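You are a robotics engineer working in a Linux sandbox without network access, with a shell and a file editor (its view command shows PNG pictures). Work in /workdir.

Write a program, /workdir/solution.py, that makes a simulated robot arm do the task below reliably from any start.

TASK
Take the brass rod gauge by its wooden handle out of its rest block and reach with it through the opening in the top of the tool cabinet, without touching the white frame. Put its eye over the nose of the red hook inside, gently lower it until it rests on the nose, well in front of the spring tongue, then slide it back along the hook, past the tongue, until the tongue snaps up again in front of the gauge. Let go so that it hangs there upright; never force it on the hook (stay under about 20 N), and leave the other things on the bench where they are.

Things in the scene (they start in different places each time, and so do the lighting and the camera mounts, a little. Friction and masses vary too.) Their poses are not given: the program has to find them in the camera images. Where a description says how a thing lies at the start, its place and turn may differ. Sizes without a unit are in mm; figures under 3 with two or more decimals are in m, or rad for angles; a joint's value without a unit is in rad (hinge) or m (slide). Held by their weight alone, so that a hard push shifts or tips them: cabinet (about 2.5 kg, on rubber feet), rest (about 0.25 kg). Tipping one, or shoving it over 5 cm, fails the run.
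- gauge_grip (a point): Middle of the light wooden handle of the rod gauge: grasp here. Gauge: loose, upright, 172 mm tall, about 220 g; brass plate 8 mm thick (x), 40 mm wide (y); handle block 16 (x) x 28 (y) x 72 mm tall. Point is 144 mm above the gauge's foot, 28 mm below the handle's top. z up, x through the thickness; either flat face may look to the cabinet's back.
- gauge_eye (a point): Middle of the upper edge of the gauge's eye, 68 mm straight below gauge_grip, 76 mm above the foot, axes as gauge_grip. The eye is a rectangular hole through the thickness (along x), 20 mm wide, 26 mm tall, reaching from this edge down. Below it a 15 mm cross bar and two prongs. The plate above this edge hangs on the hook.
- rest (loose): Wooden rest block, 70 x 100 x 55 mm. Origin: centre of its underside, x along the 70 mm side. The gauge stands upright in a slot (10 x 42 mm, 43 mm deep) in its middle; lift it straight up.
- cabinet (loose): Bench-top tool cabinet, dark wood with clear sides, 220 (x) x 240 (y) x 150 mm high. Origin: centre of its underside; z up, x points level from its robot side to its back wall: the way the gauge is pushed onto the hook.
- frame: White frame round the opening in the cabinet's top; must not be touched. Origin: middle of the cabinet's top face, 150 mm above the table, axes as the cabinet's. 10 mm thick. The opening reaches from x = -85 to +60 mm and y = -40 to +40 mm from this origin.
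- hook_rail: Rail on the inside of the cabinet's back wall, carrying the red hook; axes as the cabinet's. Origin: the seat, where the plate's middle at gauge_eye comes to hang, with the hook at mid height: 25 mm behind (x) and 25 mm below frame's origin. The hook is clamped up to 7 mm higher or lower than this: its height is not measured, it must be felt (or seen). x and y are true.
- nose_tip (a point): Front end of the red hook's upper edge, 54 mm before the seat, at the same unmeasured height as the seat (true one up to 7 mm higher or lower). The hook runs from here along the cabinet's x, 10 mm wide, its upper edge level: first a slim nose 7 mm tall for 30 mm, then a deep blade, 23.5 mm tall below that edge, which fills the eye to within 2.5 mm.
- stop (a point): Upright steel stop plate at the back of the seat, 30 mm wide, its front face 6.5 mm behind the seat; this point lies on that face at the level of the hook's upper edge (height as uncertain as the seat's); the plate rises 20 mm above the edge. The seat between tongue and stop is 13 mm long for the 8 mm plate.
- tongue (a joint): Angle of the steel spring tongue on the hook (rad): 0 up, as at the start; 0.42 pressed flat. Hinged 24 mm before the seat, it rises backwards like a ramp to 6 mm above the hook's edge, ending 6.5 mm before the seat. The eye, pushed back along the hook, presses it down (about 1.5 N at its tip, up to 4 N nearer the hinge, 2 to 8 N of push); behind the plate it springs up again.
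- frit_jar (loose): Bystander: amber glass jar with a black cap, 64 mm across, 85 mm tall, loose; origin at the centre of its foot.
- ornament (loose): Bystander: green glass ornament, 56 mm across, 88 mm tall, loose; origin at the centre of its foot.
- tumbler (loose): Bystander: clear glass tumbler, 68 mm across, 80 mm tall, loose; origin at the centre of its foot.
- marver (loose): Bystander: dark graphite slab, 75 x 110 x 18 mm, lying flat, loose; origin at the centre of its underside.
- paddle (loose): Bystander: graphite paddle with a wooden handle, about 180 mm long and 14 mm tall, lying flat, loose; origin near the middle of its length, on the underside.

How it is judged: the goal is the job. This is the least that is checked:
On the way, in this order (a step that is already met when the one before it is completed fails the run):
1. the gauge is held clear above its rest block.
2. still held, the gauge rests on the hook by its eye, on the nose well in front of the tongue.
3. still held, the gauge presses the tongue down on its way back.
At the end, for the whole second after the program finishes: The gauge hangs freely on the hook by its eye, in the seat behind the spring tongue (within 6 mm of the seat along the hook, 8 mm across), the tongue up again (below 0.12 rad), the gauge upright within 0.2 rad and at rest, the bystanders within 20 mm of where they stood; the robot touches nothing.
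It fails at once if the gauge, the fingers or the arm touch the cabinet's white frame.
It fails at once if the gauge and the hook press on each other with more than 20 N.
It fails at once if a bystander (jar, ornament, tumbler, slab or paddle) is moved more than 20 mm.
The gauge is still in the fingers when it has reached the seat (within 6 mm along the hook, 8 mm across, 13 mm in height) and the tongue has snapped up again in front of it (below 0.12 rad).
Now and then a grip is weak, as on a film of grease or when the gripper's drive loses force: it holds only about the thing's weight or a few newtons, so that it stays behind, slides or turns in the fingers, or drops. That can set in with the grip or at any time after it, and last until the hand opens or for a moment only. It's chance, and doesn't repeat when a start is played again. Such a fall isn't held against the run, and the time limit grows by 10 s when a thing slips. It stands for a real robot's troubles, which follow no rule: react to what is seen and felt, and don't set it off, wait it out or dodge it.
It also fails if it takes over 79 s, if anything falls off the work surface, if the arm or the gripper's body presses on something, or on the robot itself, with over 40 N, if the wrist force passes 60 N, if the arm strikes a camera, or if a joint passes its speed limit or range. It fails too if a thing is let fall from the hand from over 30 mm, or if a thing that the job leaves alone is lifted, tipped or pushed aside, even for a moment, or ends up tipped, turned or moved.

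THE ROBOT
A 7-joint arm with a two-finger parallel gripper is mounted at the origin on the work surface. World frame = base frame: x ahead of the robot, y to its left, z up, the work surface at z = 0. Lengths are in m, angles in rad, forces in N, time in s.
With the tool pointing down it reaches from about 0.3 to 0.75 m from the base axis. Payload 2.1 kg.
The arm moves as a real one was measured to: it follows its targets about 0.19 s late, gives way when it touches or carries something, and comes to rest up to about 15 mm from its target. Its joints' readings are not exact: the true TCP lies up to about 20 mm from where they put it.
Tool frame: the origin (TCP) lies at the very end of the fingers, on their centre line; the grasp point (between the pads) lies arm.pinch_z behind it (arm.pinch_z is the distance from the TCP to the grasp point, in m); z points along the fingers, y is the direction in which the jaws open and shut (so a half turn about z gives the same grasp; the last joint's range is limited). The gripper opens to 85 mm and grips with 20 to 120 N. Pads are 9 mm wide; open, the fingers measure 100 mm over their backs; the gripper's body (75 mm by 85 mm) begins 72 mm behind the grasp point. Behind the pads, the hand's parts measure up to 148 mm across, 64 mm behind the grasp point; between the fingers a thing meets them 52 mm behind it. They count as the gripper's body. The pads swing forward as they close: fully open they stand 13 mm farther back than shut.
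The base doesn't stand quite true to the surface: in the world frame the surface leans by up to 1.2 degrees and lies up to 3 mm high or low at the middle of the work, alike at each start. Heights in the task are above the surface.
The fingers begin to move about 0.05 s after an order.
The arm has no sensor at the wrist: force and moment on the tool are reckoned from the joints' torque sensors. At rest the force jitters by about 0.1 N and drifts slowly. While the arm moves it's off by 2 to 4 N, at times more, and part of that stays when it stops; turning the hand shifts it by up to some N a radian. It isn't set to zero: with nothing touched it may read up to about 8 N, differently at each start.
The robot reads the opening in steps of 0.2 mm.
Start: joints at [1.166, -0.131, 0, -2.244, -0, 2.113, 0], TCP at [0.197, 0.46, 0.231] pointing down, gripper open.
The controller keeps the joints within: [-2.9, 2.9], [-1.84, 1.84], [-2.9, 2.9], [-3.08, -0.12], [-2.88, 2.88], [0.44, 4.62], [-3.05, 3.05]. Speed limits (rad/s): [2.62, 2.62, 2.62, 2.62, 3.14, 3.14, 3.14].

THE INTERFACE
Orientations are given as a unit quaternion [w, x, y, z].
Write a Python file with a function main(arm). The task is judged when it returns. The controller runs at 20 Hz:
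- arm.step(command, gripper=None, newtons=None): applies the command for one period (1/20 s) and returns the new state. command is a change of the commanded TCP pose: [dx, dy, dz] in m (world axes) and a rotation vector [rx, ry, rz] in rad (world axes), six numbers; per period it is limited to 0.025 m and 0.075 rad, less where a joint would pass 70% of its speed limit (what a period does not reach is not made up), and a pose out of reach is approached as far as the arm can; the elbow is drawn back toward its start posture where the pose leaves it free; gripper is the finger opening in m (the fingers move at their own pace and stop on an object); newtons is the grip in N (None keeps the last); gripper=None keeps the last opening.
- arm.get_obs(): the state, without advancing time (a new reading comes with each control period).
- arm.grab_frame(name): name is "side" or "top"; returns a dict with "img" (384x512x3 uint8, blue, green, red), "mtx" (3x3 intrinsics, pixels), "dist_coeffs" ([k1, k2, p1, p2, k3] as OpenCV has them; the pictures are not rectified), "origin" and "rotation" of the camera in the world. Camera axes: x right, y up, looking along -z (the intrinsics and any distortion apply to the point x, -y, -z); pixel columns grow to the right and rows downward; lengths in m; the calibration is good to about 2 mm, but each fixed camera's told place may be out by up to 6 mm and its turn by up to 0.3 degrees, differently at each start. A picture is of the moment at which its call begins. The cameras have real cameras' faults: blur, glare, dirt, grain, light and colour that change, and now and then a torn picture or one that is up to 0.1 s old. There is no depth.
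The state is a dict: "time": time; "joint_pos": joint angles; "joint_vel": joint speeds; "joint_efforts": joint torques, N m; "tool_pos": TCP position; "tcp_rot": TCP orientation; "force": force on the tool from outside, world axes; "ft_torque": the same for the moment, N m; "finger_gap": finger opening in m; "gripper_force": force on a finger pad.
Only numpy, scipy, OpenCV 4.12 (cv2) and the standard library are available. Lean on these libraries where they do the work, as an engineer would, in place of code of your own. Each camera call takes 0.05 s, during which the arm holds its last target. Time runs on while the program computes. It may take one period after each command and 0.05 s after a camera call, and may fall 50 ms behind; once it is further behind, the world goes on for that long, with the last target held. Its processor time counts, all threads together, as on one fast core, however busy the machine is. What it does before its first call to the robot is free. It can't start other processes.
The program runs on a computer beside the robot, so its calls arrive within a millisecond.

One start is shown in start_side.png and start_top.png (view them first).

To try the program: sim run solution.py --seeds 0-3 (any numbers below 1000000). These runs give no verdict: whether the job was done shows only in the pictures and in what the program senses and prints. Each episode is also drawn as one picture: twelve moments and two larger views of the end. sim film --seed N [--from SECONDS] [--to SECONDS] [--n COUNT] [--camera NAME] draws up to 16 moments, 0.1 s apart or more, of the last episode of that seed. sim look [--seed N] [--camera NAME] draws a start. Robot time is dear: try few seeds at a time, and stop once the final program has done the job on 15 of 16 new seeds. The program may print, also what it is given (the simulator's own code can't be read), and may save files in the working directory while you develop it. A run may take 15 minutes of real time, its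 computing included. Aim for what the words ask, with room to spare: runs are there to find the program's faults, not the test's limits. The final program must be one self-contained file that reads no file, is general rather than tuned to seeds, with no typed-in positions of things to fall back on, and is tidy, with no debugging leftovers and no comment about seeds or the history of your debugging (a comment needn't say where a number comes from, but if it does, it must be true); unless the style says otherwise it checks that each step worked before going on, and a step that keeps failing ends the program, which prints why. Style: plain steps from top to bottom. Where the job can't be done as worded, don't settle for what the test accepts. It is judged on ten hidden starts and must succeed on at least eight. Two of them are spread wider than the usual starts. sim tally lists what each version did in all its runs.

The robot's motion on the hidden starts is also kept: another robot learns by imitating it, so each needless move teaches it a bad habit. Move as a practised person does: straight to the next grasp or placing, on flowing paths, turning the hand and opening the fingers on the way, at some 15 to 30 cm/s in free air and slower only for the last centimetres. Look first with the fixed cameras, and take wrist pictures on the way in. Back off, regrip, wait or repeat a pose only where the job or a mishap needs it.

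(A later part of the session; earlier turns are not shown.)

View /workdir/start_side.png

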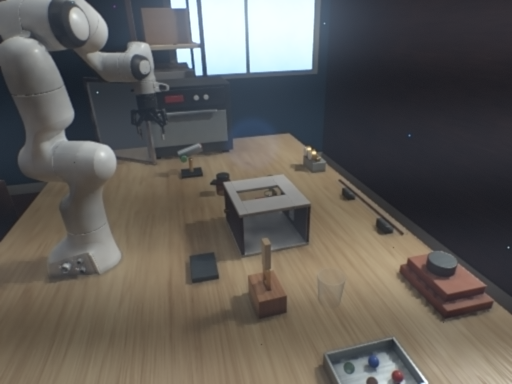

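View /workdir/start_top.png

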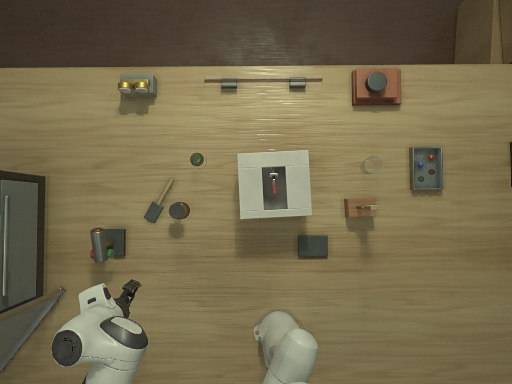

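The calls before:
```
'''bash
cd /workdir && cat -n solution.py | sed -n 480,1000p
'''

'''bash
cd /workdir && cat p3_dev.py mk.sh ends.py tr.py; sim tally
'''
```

```text
   480	    shifts = {}
   481	    for names, limits in groups.items():
   482	        for camera, limit in zip(CAMERAS, limits):
   483	            pixels = np.concatenate([estimate.edges(camera, name)[1] for name in names])
   484	            shift = best_shift(images[camera], pixels, limit) if len(pixels) else 0
   485	            shifts.update({(camera, name): shift for name in names})
   486	    prior = EXPECTED.copy()
   487	    for name in ("cabinet", "rest"):
   488	        prior[AT[name]] = estimate[name]
   489	    for reach in reaches:
   490	        found = []
   491	        for (camera, name), shift in shifts.items():
   492	            pieces, pixels = estimate.edges(camera, name)
   493	            if len(pieces):
   494	                found.append((camera, name, pieces.mean(1), *find_edges(images[camera], pixels + shift, reach)))
   495	        shifts = dict.fromkeys(shifts, 0)
   496	
   497	        def errors(trial):
   498	            return np.concatenate([
   499	                weight * (((trial.view(camera, trial.thing(name))(points) - at) * normal).sum(1)
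   500	                          - bright * trial[camera + " bloom"])
   501	                for camera, name, points, at, normal, weight, bright in found])
   502	        values, covariance = best_values(estimate.linearised(errors), prior, np.diag(SPREAD ** 2))
   503	        estimate = Estimate(estimate.lenses, values)
   504	    misfit = errors(estimate)
   505	    good, owner = (misfit != 0) & (abs(misfit) < 2), np.concatenate([[f[1]] * len(f[2]) for f in found])
   506	    return estimate, covariance, {name: good[owner == name].sum() / max(1, (owner == name).sum()) for name in EDGES}
   507	
   508	
   509	def find_cabinet(estimate, images):
   510	    """The estimate with the cabinet in it, or None."""
   511	    plan, points = plan_view(np.log(images["top"][..., 0] + 20), estimate, CABINET[-1, 2])
   512	    place, = best_places(plan, points, lambda x, y: within(x, y, CABINET) & ~within(x, y, OPENING),
   513	                         0.15, np.radians(np.arange(-60, 61, 4)), 1)
   514	    estimate, _, shares = fit_edges(estimate.placing("cabinet", place), images, {("cabinet",): (2, 8)}, (3, 2, 1.5))
   515	    return estimate if shares["cabinet"] > 0.55 else None
   516	
   517	
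   518	def find_rest(estimate, images):
   519	    """The estimate with the rest and its gauge added, and its covariance; or None."""
   520	    red = {camera: redness(images[camera]) for camera in CAMERAS}
   521	    plan, points = plan_view(red["top"], estimate, 0.8 * REST[-1, 2])
   522	    local, bench = apply(inv(estimate.thing("cabinet")), points), np.median(plan)
   523	    plan = np.where(within(local[..., 0], local[..., 1], 1.2 * CABINET), bench, np.maximum(plan, bench - 0.05))
   524	    best, best_score = None, 1.9    # a score is the sum of three shares
   525	    for guess in best_places(plan, points, lambda x, y: within(x, y, 1.07 * REST),
   526	                             0.075, np.radians(np.arange(-90, 90, 15)), 8):
   527	        likeness, place = match_rest(estimate, red, guess)
   528	        *fit, shares = fit_edges(estimate.placing("rest", place), images,
   529	                                 {("cabinet",): (0, 0), ("rest", "gauge"): (1, 2)}, (2, 1.5, 1.5))
   530	        score = likeness + shares["rest"] + shares["gauge"]
   531	        if score > best_score:
   532	            best, best_score = fit, score
   533	        if best_score > 2.25:
   534	            break
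   535	    return best
   536	
   537	
   538	# ---------------------------------------------------------------- moving
   539	
   540	PERIOD = 0.05
   541	ACCELERATION = 0.6
   542	STICTION = np.array([1, 1, 0.5, 1, 4, 5, 4.5]) / 1000    # rad of lead that helps each joint over its friction
   543	TRIM_LIMIT = np.array([0.02] * 3 + [0.06] * 3)
   544	SAG = 0.004    # how far the gauge's weight draws the hand down
   545	OPEN = 0.05
   546	GRIP_FORCE, FULL_FORCE = 70, 120
   547	WEAK_FORCE = 45    # a pad force below this means that the grip has weakened
   548	EMPTY_GAP, PRIED_GAP = 0.008, 0.0175    # on the handle the opening lies between these
   549	SLIPS = np.arange(-0.009, 0.045, 0.0015)    # how far the gauge may be seen to have slid in the fingers
   550	COLLISION = 14    # N
   551	
   552	
   553	def at(x, y, z):
   554	    """A place is six numbers: a position and a rotation vector. This one is not turned."""
   555	    return np.array([x, y, z, 0, 0, 0.0])
   556	
   557	
   558	def as_place(T):
   559	    return np.r_[T[:3, 3], rotvec(T)]
   560	
   561	
   562	def difference(a, b):
   563	    """The shift and turn, in world axes, from pose b to pose a."""
   564	    return np.r_[a[:3, 3] - b[:3, 3], rotvec(a @ inv(b))]
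   565	
   566	
   567	def shifted(T, change):
   568	    return pose(T[:3, 3] + change[:3], rotvec(pose(rotvec=change[3:]) @ T))
   569	
   570	
   571	def flowing_path(start, waypoints):
   572	    """Places, one per period, along waypoints (place, radius of the corner, speed on the way there)."""
   573	    places, speeds, share = [start], [0.0], np.linspace(0, 1, 41)[1:, None]
   574	    for (corner, radius, speed), (onward, _, next_speed) in zip(waypoints, waypoints[1:] + waypoints[-1:]):
   575	        enter, leave = (corner + (p - corner) * min(limit, radius / (norm((p - corner)[:3]) + 1e-9))
   576	                        for p, limit in ((places[-1], 1), (onward, 0.7)))
   577	        places += list(places[-1] + share * (enter - places[-1]))
   578	        speeds += [speed] * len(share)
   579	        if radius:
   580	            places += list((1 - share) ** 2 * enter + 2 * share * (1 - share) * corner + share ** 2 * leave)
   581	            speeds += list(np.minimum(np.linspace(speed, next_speed, len(share)), np.sqrt(ACCELERATION * radius)))
   582	    places, speeds = np.array(places), np.array(speeds[:-1] + [0.0])
   583	    steps = norm(np.diff(places, axis=0) * (1, 1, 1, 0.15, 0.15, 0.15), axis=1)
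   584	    for i, step in enumerate(steps):
   585	        speeds[i + 1] = min(speeds[i + 1], np.sqrt(speeds[i] ** 2 + 2 * ACCELERATION * step))
   586	    for i, step in reversed(list(enumerate(steps))):
   587	        speeds[i] = min(speeds[i], np.sqrt(speeds[i + 1] ** 2 + 2 * ACCELERATION * step))
   588	    times = np.r_[0, np.cumsum(2 * steps / (speeds[1:] + speeds[:-1] + 1e-9) + 1e-9)]
   589	    ticks = np.arange(-PERIOD, times[-1] + 3 * PERIOD, PERIOD)
   590	    return np.array([np.convolve(np.interp(ticks, times, p), np.ones(3) / 3, "valid") for p in places.T]).T
   591	
   592	
   593	class Robot:
   594	    """Steers the gauge's eye, or the place it will have below the fingers, in the frame of a thing."""
   595	
   596	    def __init__(self, arm, estimate, covariance, background):
   597	        self.arm, self.estimate, self.background = arm, estimate, background
   598	        self.prior, self.sightings = (estimate.values, covariance), []
   599	        self.now = Reading(arm.get_obs())
   600	        self.command, self.wanted = self.now.pose, [self.now.pose] * 8
   601	        self.idle_force, self.forces = self.now.force, [self.now.force] * 3
   602	        self.trim, self.drag = np.zeros(6), np.zeros(7)
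   603	        self.newtons = GRIP_FORCE
   604	        self.down = DOWN    # which way round the hand is on the gauge
   605	        self.grasp = None    # the reading at which the fingers closed on the gauge in its rest
   606	        self.slip = 0.0    # how far the gauge has since slid down in the fingers
   607	        self.seen_slip = None    # further slip, as last seen above the opening
   608	        self.frame = "gauge"
   609	        self.target = self.place()
   610	
   611	    # what is known
   612	
   613	    def hold(self):
   614	        """Pose of the gauge's eye in the tool frame. The jaws centre it along x and square it."""
   615	        y, z, roll = 0, EYE_Z - GRIP_Z + self.arm.pinch_z, 0
   616	        if self.grasp is not None:
   617	            eye = self.estimate.thing("gauge") @ pose((0, 0, EYE_Z))
   618	            _, y, z, roll, _, _ = as_place(self.down @ inv(self.estimate.hand(self.grasp)) @ eye)
   619	        return inv(self.down) @ pose((0, y, z - self.slip), (roll, 0, 0))
   620	
   621	    def place(self):
   622	        """Where the eye is now, in the frame being worked in."""
   623	        return as_place(inv(self.estimate.thing(self.frame)) @ self.estimate.hand(self.now) @ self.hold())
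   624	
   625	    def force(self):
   626	        """The force on the tool, smoothed, in the frame being worked in."""
   627	        return (np.mean(self.forces, 0) - self.idle_force) @ self.estimate.thing(self.frame)[:3, :3]
   628	
   629	    def work_at(self, frame):
   630	        self.frame = frame
   631	        self.target = self.place()
   632	
   633	    # single periods
   634	
   635	    def send(self, change, gripper=None):
   636	        """Change the commanded pose. A grip that is felt to weaken is tightened."""
   637	        change = change / max(1, norm(change[:3]) / 0.024, norm(change[3:]) / 0.07)
   638	        self.command = shifted(self.command, change)
   639	        before, self.now = self.now, Reading(self.arm.step(change, gripper, self.newtons))
   640	        self.forces = self.forces[1:] + [self.now.force]
   641	        if gripper is not None:
   642	            self.newtons = GRIP_FORCE
   643	        elif self.now.squeeze < min(before.squeeze, WEAK_FORCE):
   644	            self.newtons = FULL_FORCE
   645	
   646	    def step(self, target=None, gripper=None, free=(1, 1, 1)):
   647	        """One period toward a target. Along the free axes the arm's tracking error is corrected;
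   648	        along the others the arm is left to give way like a spring."""
   649	        self.target = self.target if target is None else target
   650	        frame, hold = self.estimate.thing(self.frame), self.hold()
   651	        misreading = inv(self.estimate.hand(self.now)) @ self.now.pose
   652	        wanted = frame @ pose(self.target[:3], self.target[3:]) @ inv(hold) @ misreading
   653	        turns = np.linalg.pinv(self.now.jacobian) @ difference(wanted, self.wanted[-1])
   654	        self.drag += (np.sign(turns) - self.drag) * (1 - np.exp(-abs(turns) / 0.01))
   655	        self.wanted = self.wanted[1:] + [wanted]
   656	
   657	        error = np.mean([difference(T, self.now.pose) for T in self.wanted[:5]], 0)    # allows for the arm's lag
   658	        swing = np.cross(error[3:], self.now.pose[:3, :3] @ hold[:3, 3])
   659	        error[:3] = frame[:3, :3] @ (free * ((error[:3] + swing) @ frame[:3, :3])) - swing
   660	        error /= 1 + (norm(self.now.velocity) / 0.2) ** 2
   661	        self.trim = np.clip(self.trim + 2.5 * PERIOD * error, -TRIM_LIMIT, TRIM_LIMIT)
   662	        lead = self.trim + 0.7 * error + self.now.jacobian @ (STICTION * self.drag)
   663	        self.send(difference(shifted(wanted, lead), self.command), gripper)
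   664	
   665	    def retarget(self, target):
   666	        """Aim at another place without a jump in the command."""
   667	        shift = at(*self.estimate.thing(self.frame)[:3, :3] @ (target - self.target)[:3])
   668	        self.target, self.trim, self.wanted = target, self.trim - shift, [shifted(T, shift) for T in self.wanted]
   669	
   670	    def look(self, camera):
   671	        """Take a picture of the hand and refine the estimate with it. Returns picture and reading."""
   672	        reading, image = self.now, self.arm.grab_frame(camera)["img"]
   673	        self.now, self.wanted = Reading(self.arm.get_obs()), self.wanted[1:] + self.wanted[-1:]
   674	        self.sight(camera, image, reading)
   675	        return image, reading
   676	
   677	    def sight(self, camera, image, reading):
   678	        part = pose(rotvec=(0, 0, -reading.joints[6])) @ CAP if camera == "top" else np.eye(4)
   679	        project = self.estimate.view(camera, self.estimate.hand(reading) @ part)
   680	        if camera == "top":
   681	            mark, found = np.zeros(3), find_cap(image, project)
   682	        else:
   683	            mark, found = HAND_MARK, find_gripper(image, self.background, project, reading.gap)
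   684	        if found is None:
   685	            return
   686	        pixel, noise = found
   687	        smear = project(mark + 0.04 * reading.velocity @ (reading.pose @ part)[:3, :3]) - project(mark)
   688	        scale = inv(np.linalg.cholesky(noise + np.outer(smear, smear)))
   689	        self.sightings.append(self.estimate.linearised(
   690	            lambda trial: scale @ (trial.view(camera, trial.hand(reading) @ part)(mark) - pixel)))
   691	        self.estimate = Estimate(self.estimate.lenses, best_values(np.vstack(self.sightings), *self.prior)[0])
   692	
   693	    def gauge_in(self, image, reading, eye, drops):
   694	        """find_gauge for a side picture and a supposed pose of the eye."""
   695	        frames = (self.estimate.hand(reading), self.estimate.thing("cabinet"), eye @ pose((0, 0, -EYE_Z)))
   696	        at_hand, at_cabinet, at_gauge = (self.estimate.view("side", T) for T in frames)
   697	        covers = [at_hand(part) for layer in gripper_shape(reading.gap) for part in layer]
   698	        return find_gauge(image, self.background, at_gauge, covers + [at_cabinet(b) for b in CABINET_FRONT], drops)
   699	
   700	    def look_for_slip(self):
   701	        """How far below its supposed place in the fingers the side camera sees the gauge."""
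   702	        image, reading = self.look("side")
   703	        return self.gauge_in(image, reading, self.estimate.hand(reading) @ self.hold(), SLIPS)[0]
   704	
   705	    # whole moves
   706	
   707	    def follow(self, waypoints, gripper=None, glance=None, stop_if=None):
   708	        """Follow a flowing path; False if stop_if() cut it short. In every fourth period at most,
   709	        glance() may take a picture in place of a step; it says whether it did."""
   710	        path, since = flowing_path(self.target, waypoints), 0
   711	        for i, place in enumerate(path, 1):
   712	            since += 1
   713	            if glance and since > 3 and i < len(path) and glance():
   714	                since = 0
   715	            else:
   716	                self.step(place, gripper)
   717	            if norm(self.force()) > COLLISION:
   718	                self.relax()
   719	                raise Failed("the hand ran into something")
   720	            if stop_if and stop_if():
   721	                return False
   722	        return True
   723	
   724	    def settle(self, tolerance):
   725	        """Let the eye come to its target."""
   726	        for _ in range(50):
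   727	            if (abs(self.place() - self.target)[:3] < tolerance).all():
   728	                return
   729	            self.step()
   730	        raise Failed("the arm does not get to its target")
   731	
   732	    def relax(self, lift=0.002):
   733	        """Take the load off the arm's spring, leaving the hand where it is."""
   734	        self.trim = at(0, 0, lift)
   735	        change = difference(shifted(self.now.pose, self.trim), self.command)
   736	        for share in (0.2, 0.3, 0.3, 0.2, 0, 0):
   737	            self.send(share * change)
   738	        self.target, self.wanted, self.drag = self.place(), [self.now.pose] * 8, np.zeros(7)
   739	
   740	    def open(self, width):
   741	        for _ in range(12):
   742	            self.send(np.zeros(6), width)
   743	            if self.now.gap > width - 0.008:
   744	                return
   745	        raise Failed("the fingers do not open")
   746	
   747	    def close(self):
   748	        """Close the fingers; returns the reading at which they met the handle, or None."""
   749	        for _ in range(20):
   750	            self.step(gripper=0.0)
   751	            if self.now.gap < PRIED_GAP:
   752	                break
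   753	        touch = self.now
   754	        for _ in range(2):
   755	            self.step(gripper=0.0)
   756	        return touch if EMPTY_GAP < self.now.gap < PRIED_GAP else None
   757	
   758	
   759	# ---------------------------------------------------------------- the steps of the job
   760	
   761	IN_REST = at(0, 0, EYE_Z)    # places of the eye; these two are in the frame of the standing gauge
   762	OVER_REST = at(0, 0, EYE_Z + 0.115)
   763	OVER_OPENING = at(NOSE_TIP_X - 0.019, 0, EYE_Z + 0.2)    # these in the cabinet's
   764	BEFORE_NOSE = at(NOSE_TIP_X - 0.019, 0, HOOK_Z + 0.0105)
   765	ON_NOSE_X = NOSE_TIP_X + 0.011
   766	SIDE_PLAY = 0.0055    # of the eye on the hook to one side, with the give of the grip
   767	
   768	
   769	def survey(arm):
   770	    """Find the cabinet and the gauge in its rest."""
   771	    frames = {camera: [] for camera in CAMERAS}
   772	    for _ in range(3):
   773	        for camera in CAMERAS * 4:
   774	            frames[camera].append(arm.grab_frame(camera))
   775	        images = {camera: merge(frames[camera]) for camera in CAMERAS}
   776	        lenses = {camera: (quat_pose(frame["origin"], frame["rotation"]) @ pose(rotvec=(np.pi, 0, 0)),
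   777	                           np.array(frame["mtx"]), frame["dist_coeffs"]) for camera, (frame, *_) in frames.items()}
   778	        cabinet = find_cabinet(Estimate(lenses, EXPECTED), images)
   779	        both = cabinet and find_rest(cabinet, images)
   780	        if both:
   781	            robot = Robot(arm, *both, without_gauge(images["side"], both[0]))
   782	            robot.sight("top", images["top"], robot.now)
   783	            return robot
   784	    raise Failed("cannot see " + ("the gauge in its rest" if cabinet else "the cabinet"))
   785	
   786	
   787	def reach_for_gauge(robot):
   788	    """Swing over to the gauge, keeping well out from the base, and come down round its handle."""
   789	    gauge = robot.estimate.thing("gauge")
   790	    if abs(np.arctan2(gauge[1, 3], gauge[0, 3]) - rotvec(gauge)[2] - np.pi / 2) > LAST_JOINT_RANGE:
   791	        robot.down = DOWN @ pose(rotvec=(0, 0, np.pi))
   792	        robot.work_at("gauge")
   793	    middle = (robot.target + OVER_REST) / 2
   794	    point = apply(gauge, middle[:3])
   795	    point[:2] *= max(1, 0.42 / norm(point[:2]))
   796	    middle[:3] = apply(inv(gauge), point)
   797	    cameras = itertools.cycle(CAMERAS)
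   798	    robot.follow([(middle, 0.6 * norm((OVER_REST - middle)[:3]), 0.28), (OVER_REST, 0.045, 0.28),
   799	                  (IN_REST + at(0, 0, 0.02), 0, 0.11), (IN_REST, 0, 0.05)], OPEN,
   800	                 glance=lambda: norm(robot.target[:2]) < 0.003 and robot.look(next(cameras)))
   801	
   802	
   803	def grip_gauge(robot):
   804	    robot.settle((0.0015, 0.002, 0.003))
   805	    robot.grasp = robot.close()
   806	    if not robot.grasp:
   807	        raise Failed("the gauge's handle is not between the fingers")
   808	
   809	
   810	def carry_into_cabinet(robot):
   811	    """Lift the gauge and lower it through the opening in one move. False if it stays in its rest."""
   812	    robot.work_at("cabinet")
   813	    robot.trim[2] += SAG
   814	    start, cameras = robot.target, itertools.cycle(CAMERAS)
   815	    top = np.r_[start[:2], OVER_OPENING[2], start[3:]]
   816	    robot.seen_slip = None
   817	
   818	    def glance():
   819	        if norm((robot.target - OVER_OPENING)[:2]) < 0.003:
   820	            if robot.seen_slip is not None:
   821	                return robot.look(next(cameras))
   822	            robot.seen_slip = robot.look_for_slip()
   823	            return True
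   824	        return norm((robot.target - start)[:2]) < 0.01 and robot.target[2] > 0.17 and robot.look(next(cameras))
   825	
   826	    def slipping():
   827	        weak, in_slot = robot.newtons == FULL_FORCE, robot.place()[2] < start[2] + 0.015
   828	        if robot.seen_slip is None:
   829	            return robot.now.gap < EMPTY_GAP or (weak and in_slot)
   830	        high = robot.target[2] > OVER_OPENING[2] - 0.055
   831	        return robot.now.gap < EMPTY_GAP or (high and (weak or robot.seen_slip > 0.004))
   832	
   833	    descent = [(BEFORE_NOSE + at(0, 0, 0.02), 0, 0.13), (BEFORE_NOSE, 0, 0.05)]
   834	    if robot.follow([(start + at(0, 0, 0.04), 0, 0.1), (top, 0.06, 0.25), (OVER_OPENING, 0.04, 0.25)] + descent,
   835	                    glance=glance, stop_if=slipping):
   836	        return True
   837	    if robot.seen_slip is None and norm((robot.place() - start)[:2]) < 0.03:
   838	        return False
   839	    measure_slip(robot)
   840	    return robot.follow(descent, glance=glance)
   841	
   842	
   843	def check_held(robot):
   844	    if robot.now.gap < EMPTY_GAP:
   845	        raise Failed("the gauge has dropped out of the fingers")
   846	
   847	
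   848	def measure_slip(robot):
   849	    """Hold the gauge still above the opening and see how far it has slid down in the fingers."""
   850	    check_held(robot)
   851	    robot.follow([(OVER_OPENING - at(0, 0, 0.01), 0, 0.15)])
   852	    robot.settle(0.004)
   853	    slip = np.median([robot.look_for_slip() for _ in range(3)])
   854	    print(f"The grip weakened on the way; the gauge has slid down {max(slip, 0) * 1000:.0f} mm.")
   855	    if slip > 0.002:
   856	        robot.slip, robot.target = slip, robot.target - at(0, 0, slip)
   857	    check_held(robot)
   858	
   859	
   860	def return_to_handle(robot):
   861	    """After a failed lift: back down to the handle, with the fingers opened for a fresh grip."""
   862	    print("The grip did not hold; gripping again.")
   863	    empty = robot.now.gap < EMPTY_GAP
   864	    robot.grasp = None
   865	    robot.trim[2] -= SAG
   866	    robot.work_at("gauge")
   867	    if empty:
   868	        robot.open(0.035)
   869	        robot.follow([(at(0, 0, robot.target[2]), 0.003, 0.05), (IN_REST, 0, 0.08)], OPEN)
   870	    else:
   871	        robot.follow([(IN_REST, 0, 0.06)])
   872	        robot.settle((0.004, 0.004, 0.003))
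   873	        robot.open(0.035)
   874	
   875	
   876	def pass_over_nose(robot):
   877	    """Move the eye forward over the nose; False if the plate meets the nose's tip."""
   878	    zero = robot.force()
   879	    for tick in range(1, 45):
   880	        robot.step(robot.target + at(min(tick / 2, 1) * 0.035 * PERIOD, 0, 0), free=(0, 1, 1))
   881	        check_held(robot)
   882	        if robot.place()[0] > ON_NOSE_X - 0.005:
   883	            robot.retarget(np.r_[ON_NOSE_X, robot.target[1:]])
   884	            return True
   885	        if (robot.force() - zero)[0] < -4.5 or robot.target[0] > robot.place()[0] + 0.024:
   886	            break
   887	    return False
   888	
   889	
   890	def thread_eye(robot):
   891	    """Put the eye over the nose; if it bumps, try a little higher, lower and to the sides."""
   892	    for y, z in ((0, 0), (0, 0.008), (0, -0.006), (0, 0.018), (0.006, 0), (-0.006, 0)):
   893	        if y or z:
   894	            print("The plate met the nose's tip; trying beside that place.")
   895	            robot.relax(SAG)
   896	            robot.follow([(np.r_[BEFORE_NOSE[0] + 0.008, robot.target[1:]], 0.003, 0.04),
   897	                          (BEFORE_NOSE + at(0.006, y, z), 0, 0.04)])
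   898	        robot.settle((0.004, 0.0015, 0.003))
   899	        if pass_over_nose(robot):
   900	            return
   901	    robot.relax(SAG)
   902	    raise Failed("cannot get the eye over the nose")
   903	
   904	
   905	def centre_eye(robot):
   906	    """Touch the nose with one side of the eye and come back to the middle: once let go, the gauge
   907	    rolls over if it hangs more than about 2.5 mm off centre."""
   908	    if robot.now.squeeze < WEAK_FORCE:    # a touch would turn the gauge in the fingers
   909	        return
   910	    start, ys = robot.target[1], [robot.place()[1]] * 3
   911	    for tick in range(1, 30):
   912	        robot.step(np.r_[robot.target[0], start + min(tick * 0.002, 0.015), robot.target[2:]], free=(1, 0, 1))
   913	        ys.append(robot.place()[1])
   914	        if tick > 10 and ys[-1] - ys[-3] < 0.0003:
   915	            break
   916	    if ys[-1] > start + 0.012:
   917	        print("The gauge turns in the fingers.")
   918	    for y in np.linspace(robot.target[1], ys[-1] - SIDE_PLAY, 7)[1:]:
   919	        robot.step(np.r_[robot.target[0], y, robot.target[2:]], free=(1, 0, 1))
   920	
   921	
   922	def lower_onto_hook(robot):
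   923	    """Lower the gauge until the hook bears it, and leave it pressed on lightly."""
   924	    zero, start = robot.force(), robot.place()[2]
   925	    while robot.place()[2] > start - 0.026 and robot.target[2] > start - 0.04:
   926	        height = robot.place()[2]
   927	        robot.step(robot.target - at(0, 0, 0.02 * PERIOD), free=(1, 1, 0))
   928	        check_held(robot)
   929	        load = (robot.force() - zero)[2]
   930	        if load > 4.5 or (load > 2.2 and height - robot.place()[2] < 0.0002 and robot.target[2] < height - 0.004):
   931	            for _ in range(4):
   932	                robot.step(free=(1, 1, 0))
   933	            return
   934	    raise Failed("cannot feel the hook under the eye")
   935	
   936	
   937	def regrip_on_hook(robot):
   938	    """Let the hook carry the gauge for a moment and take a fresh grip at the handle's middle."""
   939	    print("Taking a fresh grip on the hook.")
   940	    y = robot.target[1]
   941	    robot.relax()
   942	    robot.open(0.03)
   943	    height = np.clip(robot.target[2], HOOK_Z - 0.007, HOOK_Z + 0.007)
   944	    robot.slip = 0.0
   945	    robot.work_at("cabinet")
   946	    robot.follow([(at(robot.target[0], y, height), 0, 0.06)])
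   947	    robot.settle(0.003)
   948	    if not robot.close():
   949	        raise Failed("lost the gauge on the hook")
   950	    for _ in range(5):
   951	        robot.step(robot.target - at(0, 0, 0.001), free=(1, 1, 0))
   952	
   953	
   954	def push_to_stop(robot):
   955	    """Slide the gauge back along the hook. Says how that ended: "seated", "weak" or "stuck"."""
   956	    zero, xs = robot.force(), [robot.place()[0]] * 5
   957	    while xs[-1] < SEAT_X + 0.012:
   958	        robot.step(robot.target + at(0.028 * PERIOD, 0, 0), free=(0, 1, 0))
   959	        check_held(robot)
   960	        xs.append(robot.place()[0])
   961	        if robot.now.gap > PRIED_GAP or robot.now.squeeze < 12:
   962	            return "weak"
   963	        if xs[-1] > SEAT_X and xs[-1] - xs[-5] < 0.0006 and len(xs) > 15:
   964	            return "seated"
   965	        if (robot.force() - zero)[0] < -10 or robot.target[0] > xs[-1] + 0.03:
   966	            return "seated" if xs[-1] > SEAT_X - 0.002 else "stuck"
   967	    robot.relax()
   968	    raise Failed("cannot feel the stop behind the seat")
   969	
   970	
   971	def slide_to_seat(robot):
   972	    """Push the gauge over the tongue up to the stop, where the tongue snaps up in front of it."""
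   973	    outcome = "weak" if robot.slip > 0.015 else None
   974	    for _ in range(4):
   975	        if outcome == "weak":
   976	            regrip_on_hook(robot)
   977	        elif outcome == "stuck":
   978	            print("The gauge stuck on the hook; setting it down again.")
   979	            y = robot.target[1]
   980	            robot.relax(SAG)
   981	            robot.follow([(at(max(robot.target[0] - 0.008, ON_NOSE_X), y, robot.target[2]), 0, 0.03)])
   982	            lower_onto_hook(robot)
   983	        outcome = push_to_stop(robot)
   984	        if outcome == "seated":
   985	            return
   986	    robot.relax()
   987	    raise Failed("the gauge does not go past the tongue")
   988	
   989	
   990	def let_go(robot):
   991	    """Open the fingers, draw the hand up, and see that the gauge still hangs there."""
   992	    robot.relax()
   993	    eye = robot.estimate.thing("cabinet") @ pose(robot.place()[:3])
   994	    robot.open(OPEN)
   995	    robot.follow([(robot.target + at(0, 0, 0.08), 0, 0.15)])
   996	    drops, rolls = np.arange(-0.003, 0.004, 0.003), (0, -0.5, 0.5)
   997	    for _ in range(3):
   998	        image, reading = robot.look("side")
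   999	        upright, *rolled = (robot.gauge_in(image, reading, eye @ pose(rotvec=(r, 0, 0)), drops)[1] for r in rolls)
  1000	        if upright > max(0, *rolled):
```

```text

_main=main
import pickle,time,traceback
class Rec:
    def __init__(s,arm): s.a=arm;s.pinch_z=arm.pinch_z;s.log=[];s.shots=[];s.robot=None
    def get_obs(s): return s.a.get_obs()
    def step(s,c,g=None,n=None):
        o=s.a.step(c,g,n); r=s.robot
        s.log.append((np.array(c),g,o,r.frame,r.target.copy(),r.place(),r.estimate.values)); return o
    def grab_frame(s,n):
        o=s.a.get_obs(); f=s.a.grab_frame(n); r=s.robot
        s.shots.append((n,o,f,None if r is None else (r.estimate.values,r.hold(),r.grasp is not None))); return f
def _wrap(name):
    f=globals()[name]
    def g(r,*a):
        out=f(r,*a)
        if name=='survey': r.robot=out;return out
        print('  %-18s %5.2f'%(name,r.arm.get_obs()['time']),(r.place()[:3]*1000).round(1),r.force().round(1),'g%.1f/%.0f'%(r.now.gap*1000,r.now.squeeze),out if out is not None else '',r.seen_slip if name[:5]=='carry' else '');return out
    globals()[name]=g
for _n in 'survey grip_gauge carry_into_cabinet return_to_handle pass_over_nose centre_by_feel lower_onto_hook regrip_on_hook push_to_stop'.split(): _wrap(_n)
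def main(arm):
    np.set_printoptions(precision=4,suppress=True,linewidth=200)
    r=Rec(arm)
    try: _main(r)
    finally:
        name='data/q_%d.pkl'%(time.time_ns()//1000%10**11)
        pickle.dump((r.log,r.shots),open(name,'wb')); print('saved',name)
cat solution.py p3_dev.py > dev.py
from u import *
import sys,glob,os
L=[]
for s in sys.argv[1:]:
    f=max(glob.glob(f'pics/film_*_{s}.png'),key=os.path.getmtime)
    im=cv2.resize(cv2.imread(f)[830:1060,780:1060],None,fx=1.7,fy=1.7,interpolation=cv2.INTER_CUBIC);cv2.putText(im,s,(4,22),0,.8,(0,255,255),2);L.append(im)
cv2.imwrite('z.png',grid(L,4))
from u import *
import sys
np.set_printoptions(precision=1,suppress=True,linewidth=200)
log,shots=pickle.load(open(sys.argv[1],'rb'))
a,b=float(sys.argv[2]),float(sys.argv[3]); k=int(sys.argv[4]) if len(sys.argv)>4 else 1
for c,g,o,fr,t,p,v in log[::k]:
    if a<=o['time']<=b: print('%.2f'%o['time'],fr[0],t[:3]*1000,p[:3]*1000,(p-t)[3:]*1000,'c',c[:3]*1000,'F',o['force'],'g %.1f %.0f'%(o['finger_gap']*1000,o['gripper_force']))
version 1, capture.py: 56 runs, on seeds 0-15,100-139; peak wrist force 0 N, highest fall 0 mm, largest shift of a thing to be left alone 0 mm
version 2, exp1.py: 2 runs, on seeds 1,7; peak wrist force 1 N, highest fall 0 mm, largest shift of a thing to be left alone 0 mm
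version 3, exp2.py: 6 runs, on seeds 20-25; peak wrist force 1 N, highest fall 0 mm, largest shift of a thing to be left alone 0 mm
version 4, dev.py: 1 runs, on seeds 0; peak wrist force 7 N, highest fall 0 mm, largest shift of a thing to be left alone 0 mm
version 5, dev.py: 4 runs, on seeds 1-4; peak wrist force 7 N, highest fall 0 mm, largest shift of a thing to be left alone 0 mm
version 6, probe.py: 8 runs, on seeds 3-10; peak wrist force 13 N, highest fall 0 mm, largest shift of a thing to be left alone 0 mm
version 7, dev.py: 8 runs, on seeds 8-15; peak wrist force 6 N, highest fall 0 mm, largest shift of a thing to be left alone 0 mm
version 8, stab.py: 1 runs, on seeds 10; peak wrist force 8 N, highest fall 0 mm, largest shift of a thing to be left alone 0 mm
version 9, stab.py: 1 runs, on seeds 13; peak wrist force 9 N, highest fall 0 mm, largest shift of a thing to be left alone 0 mm
The program as it stands hasn't run.
```

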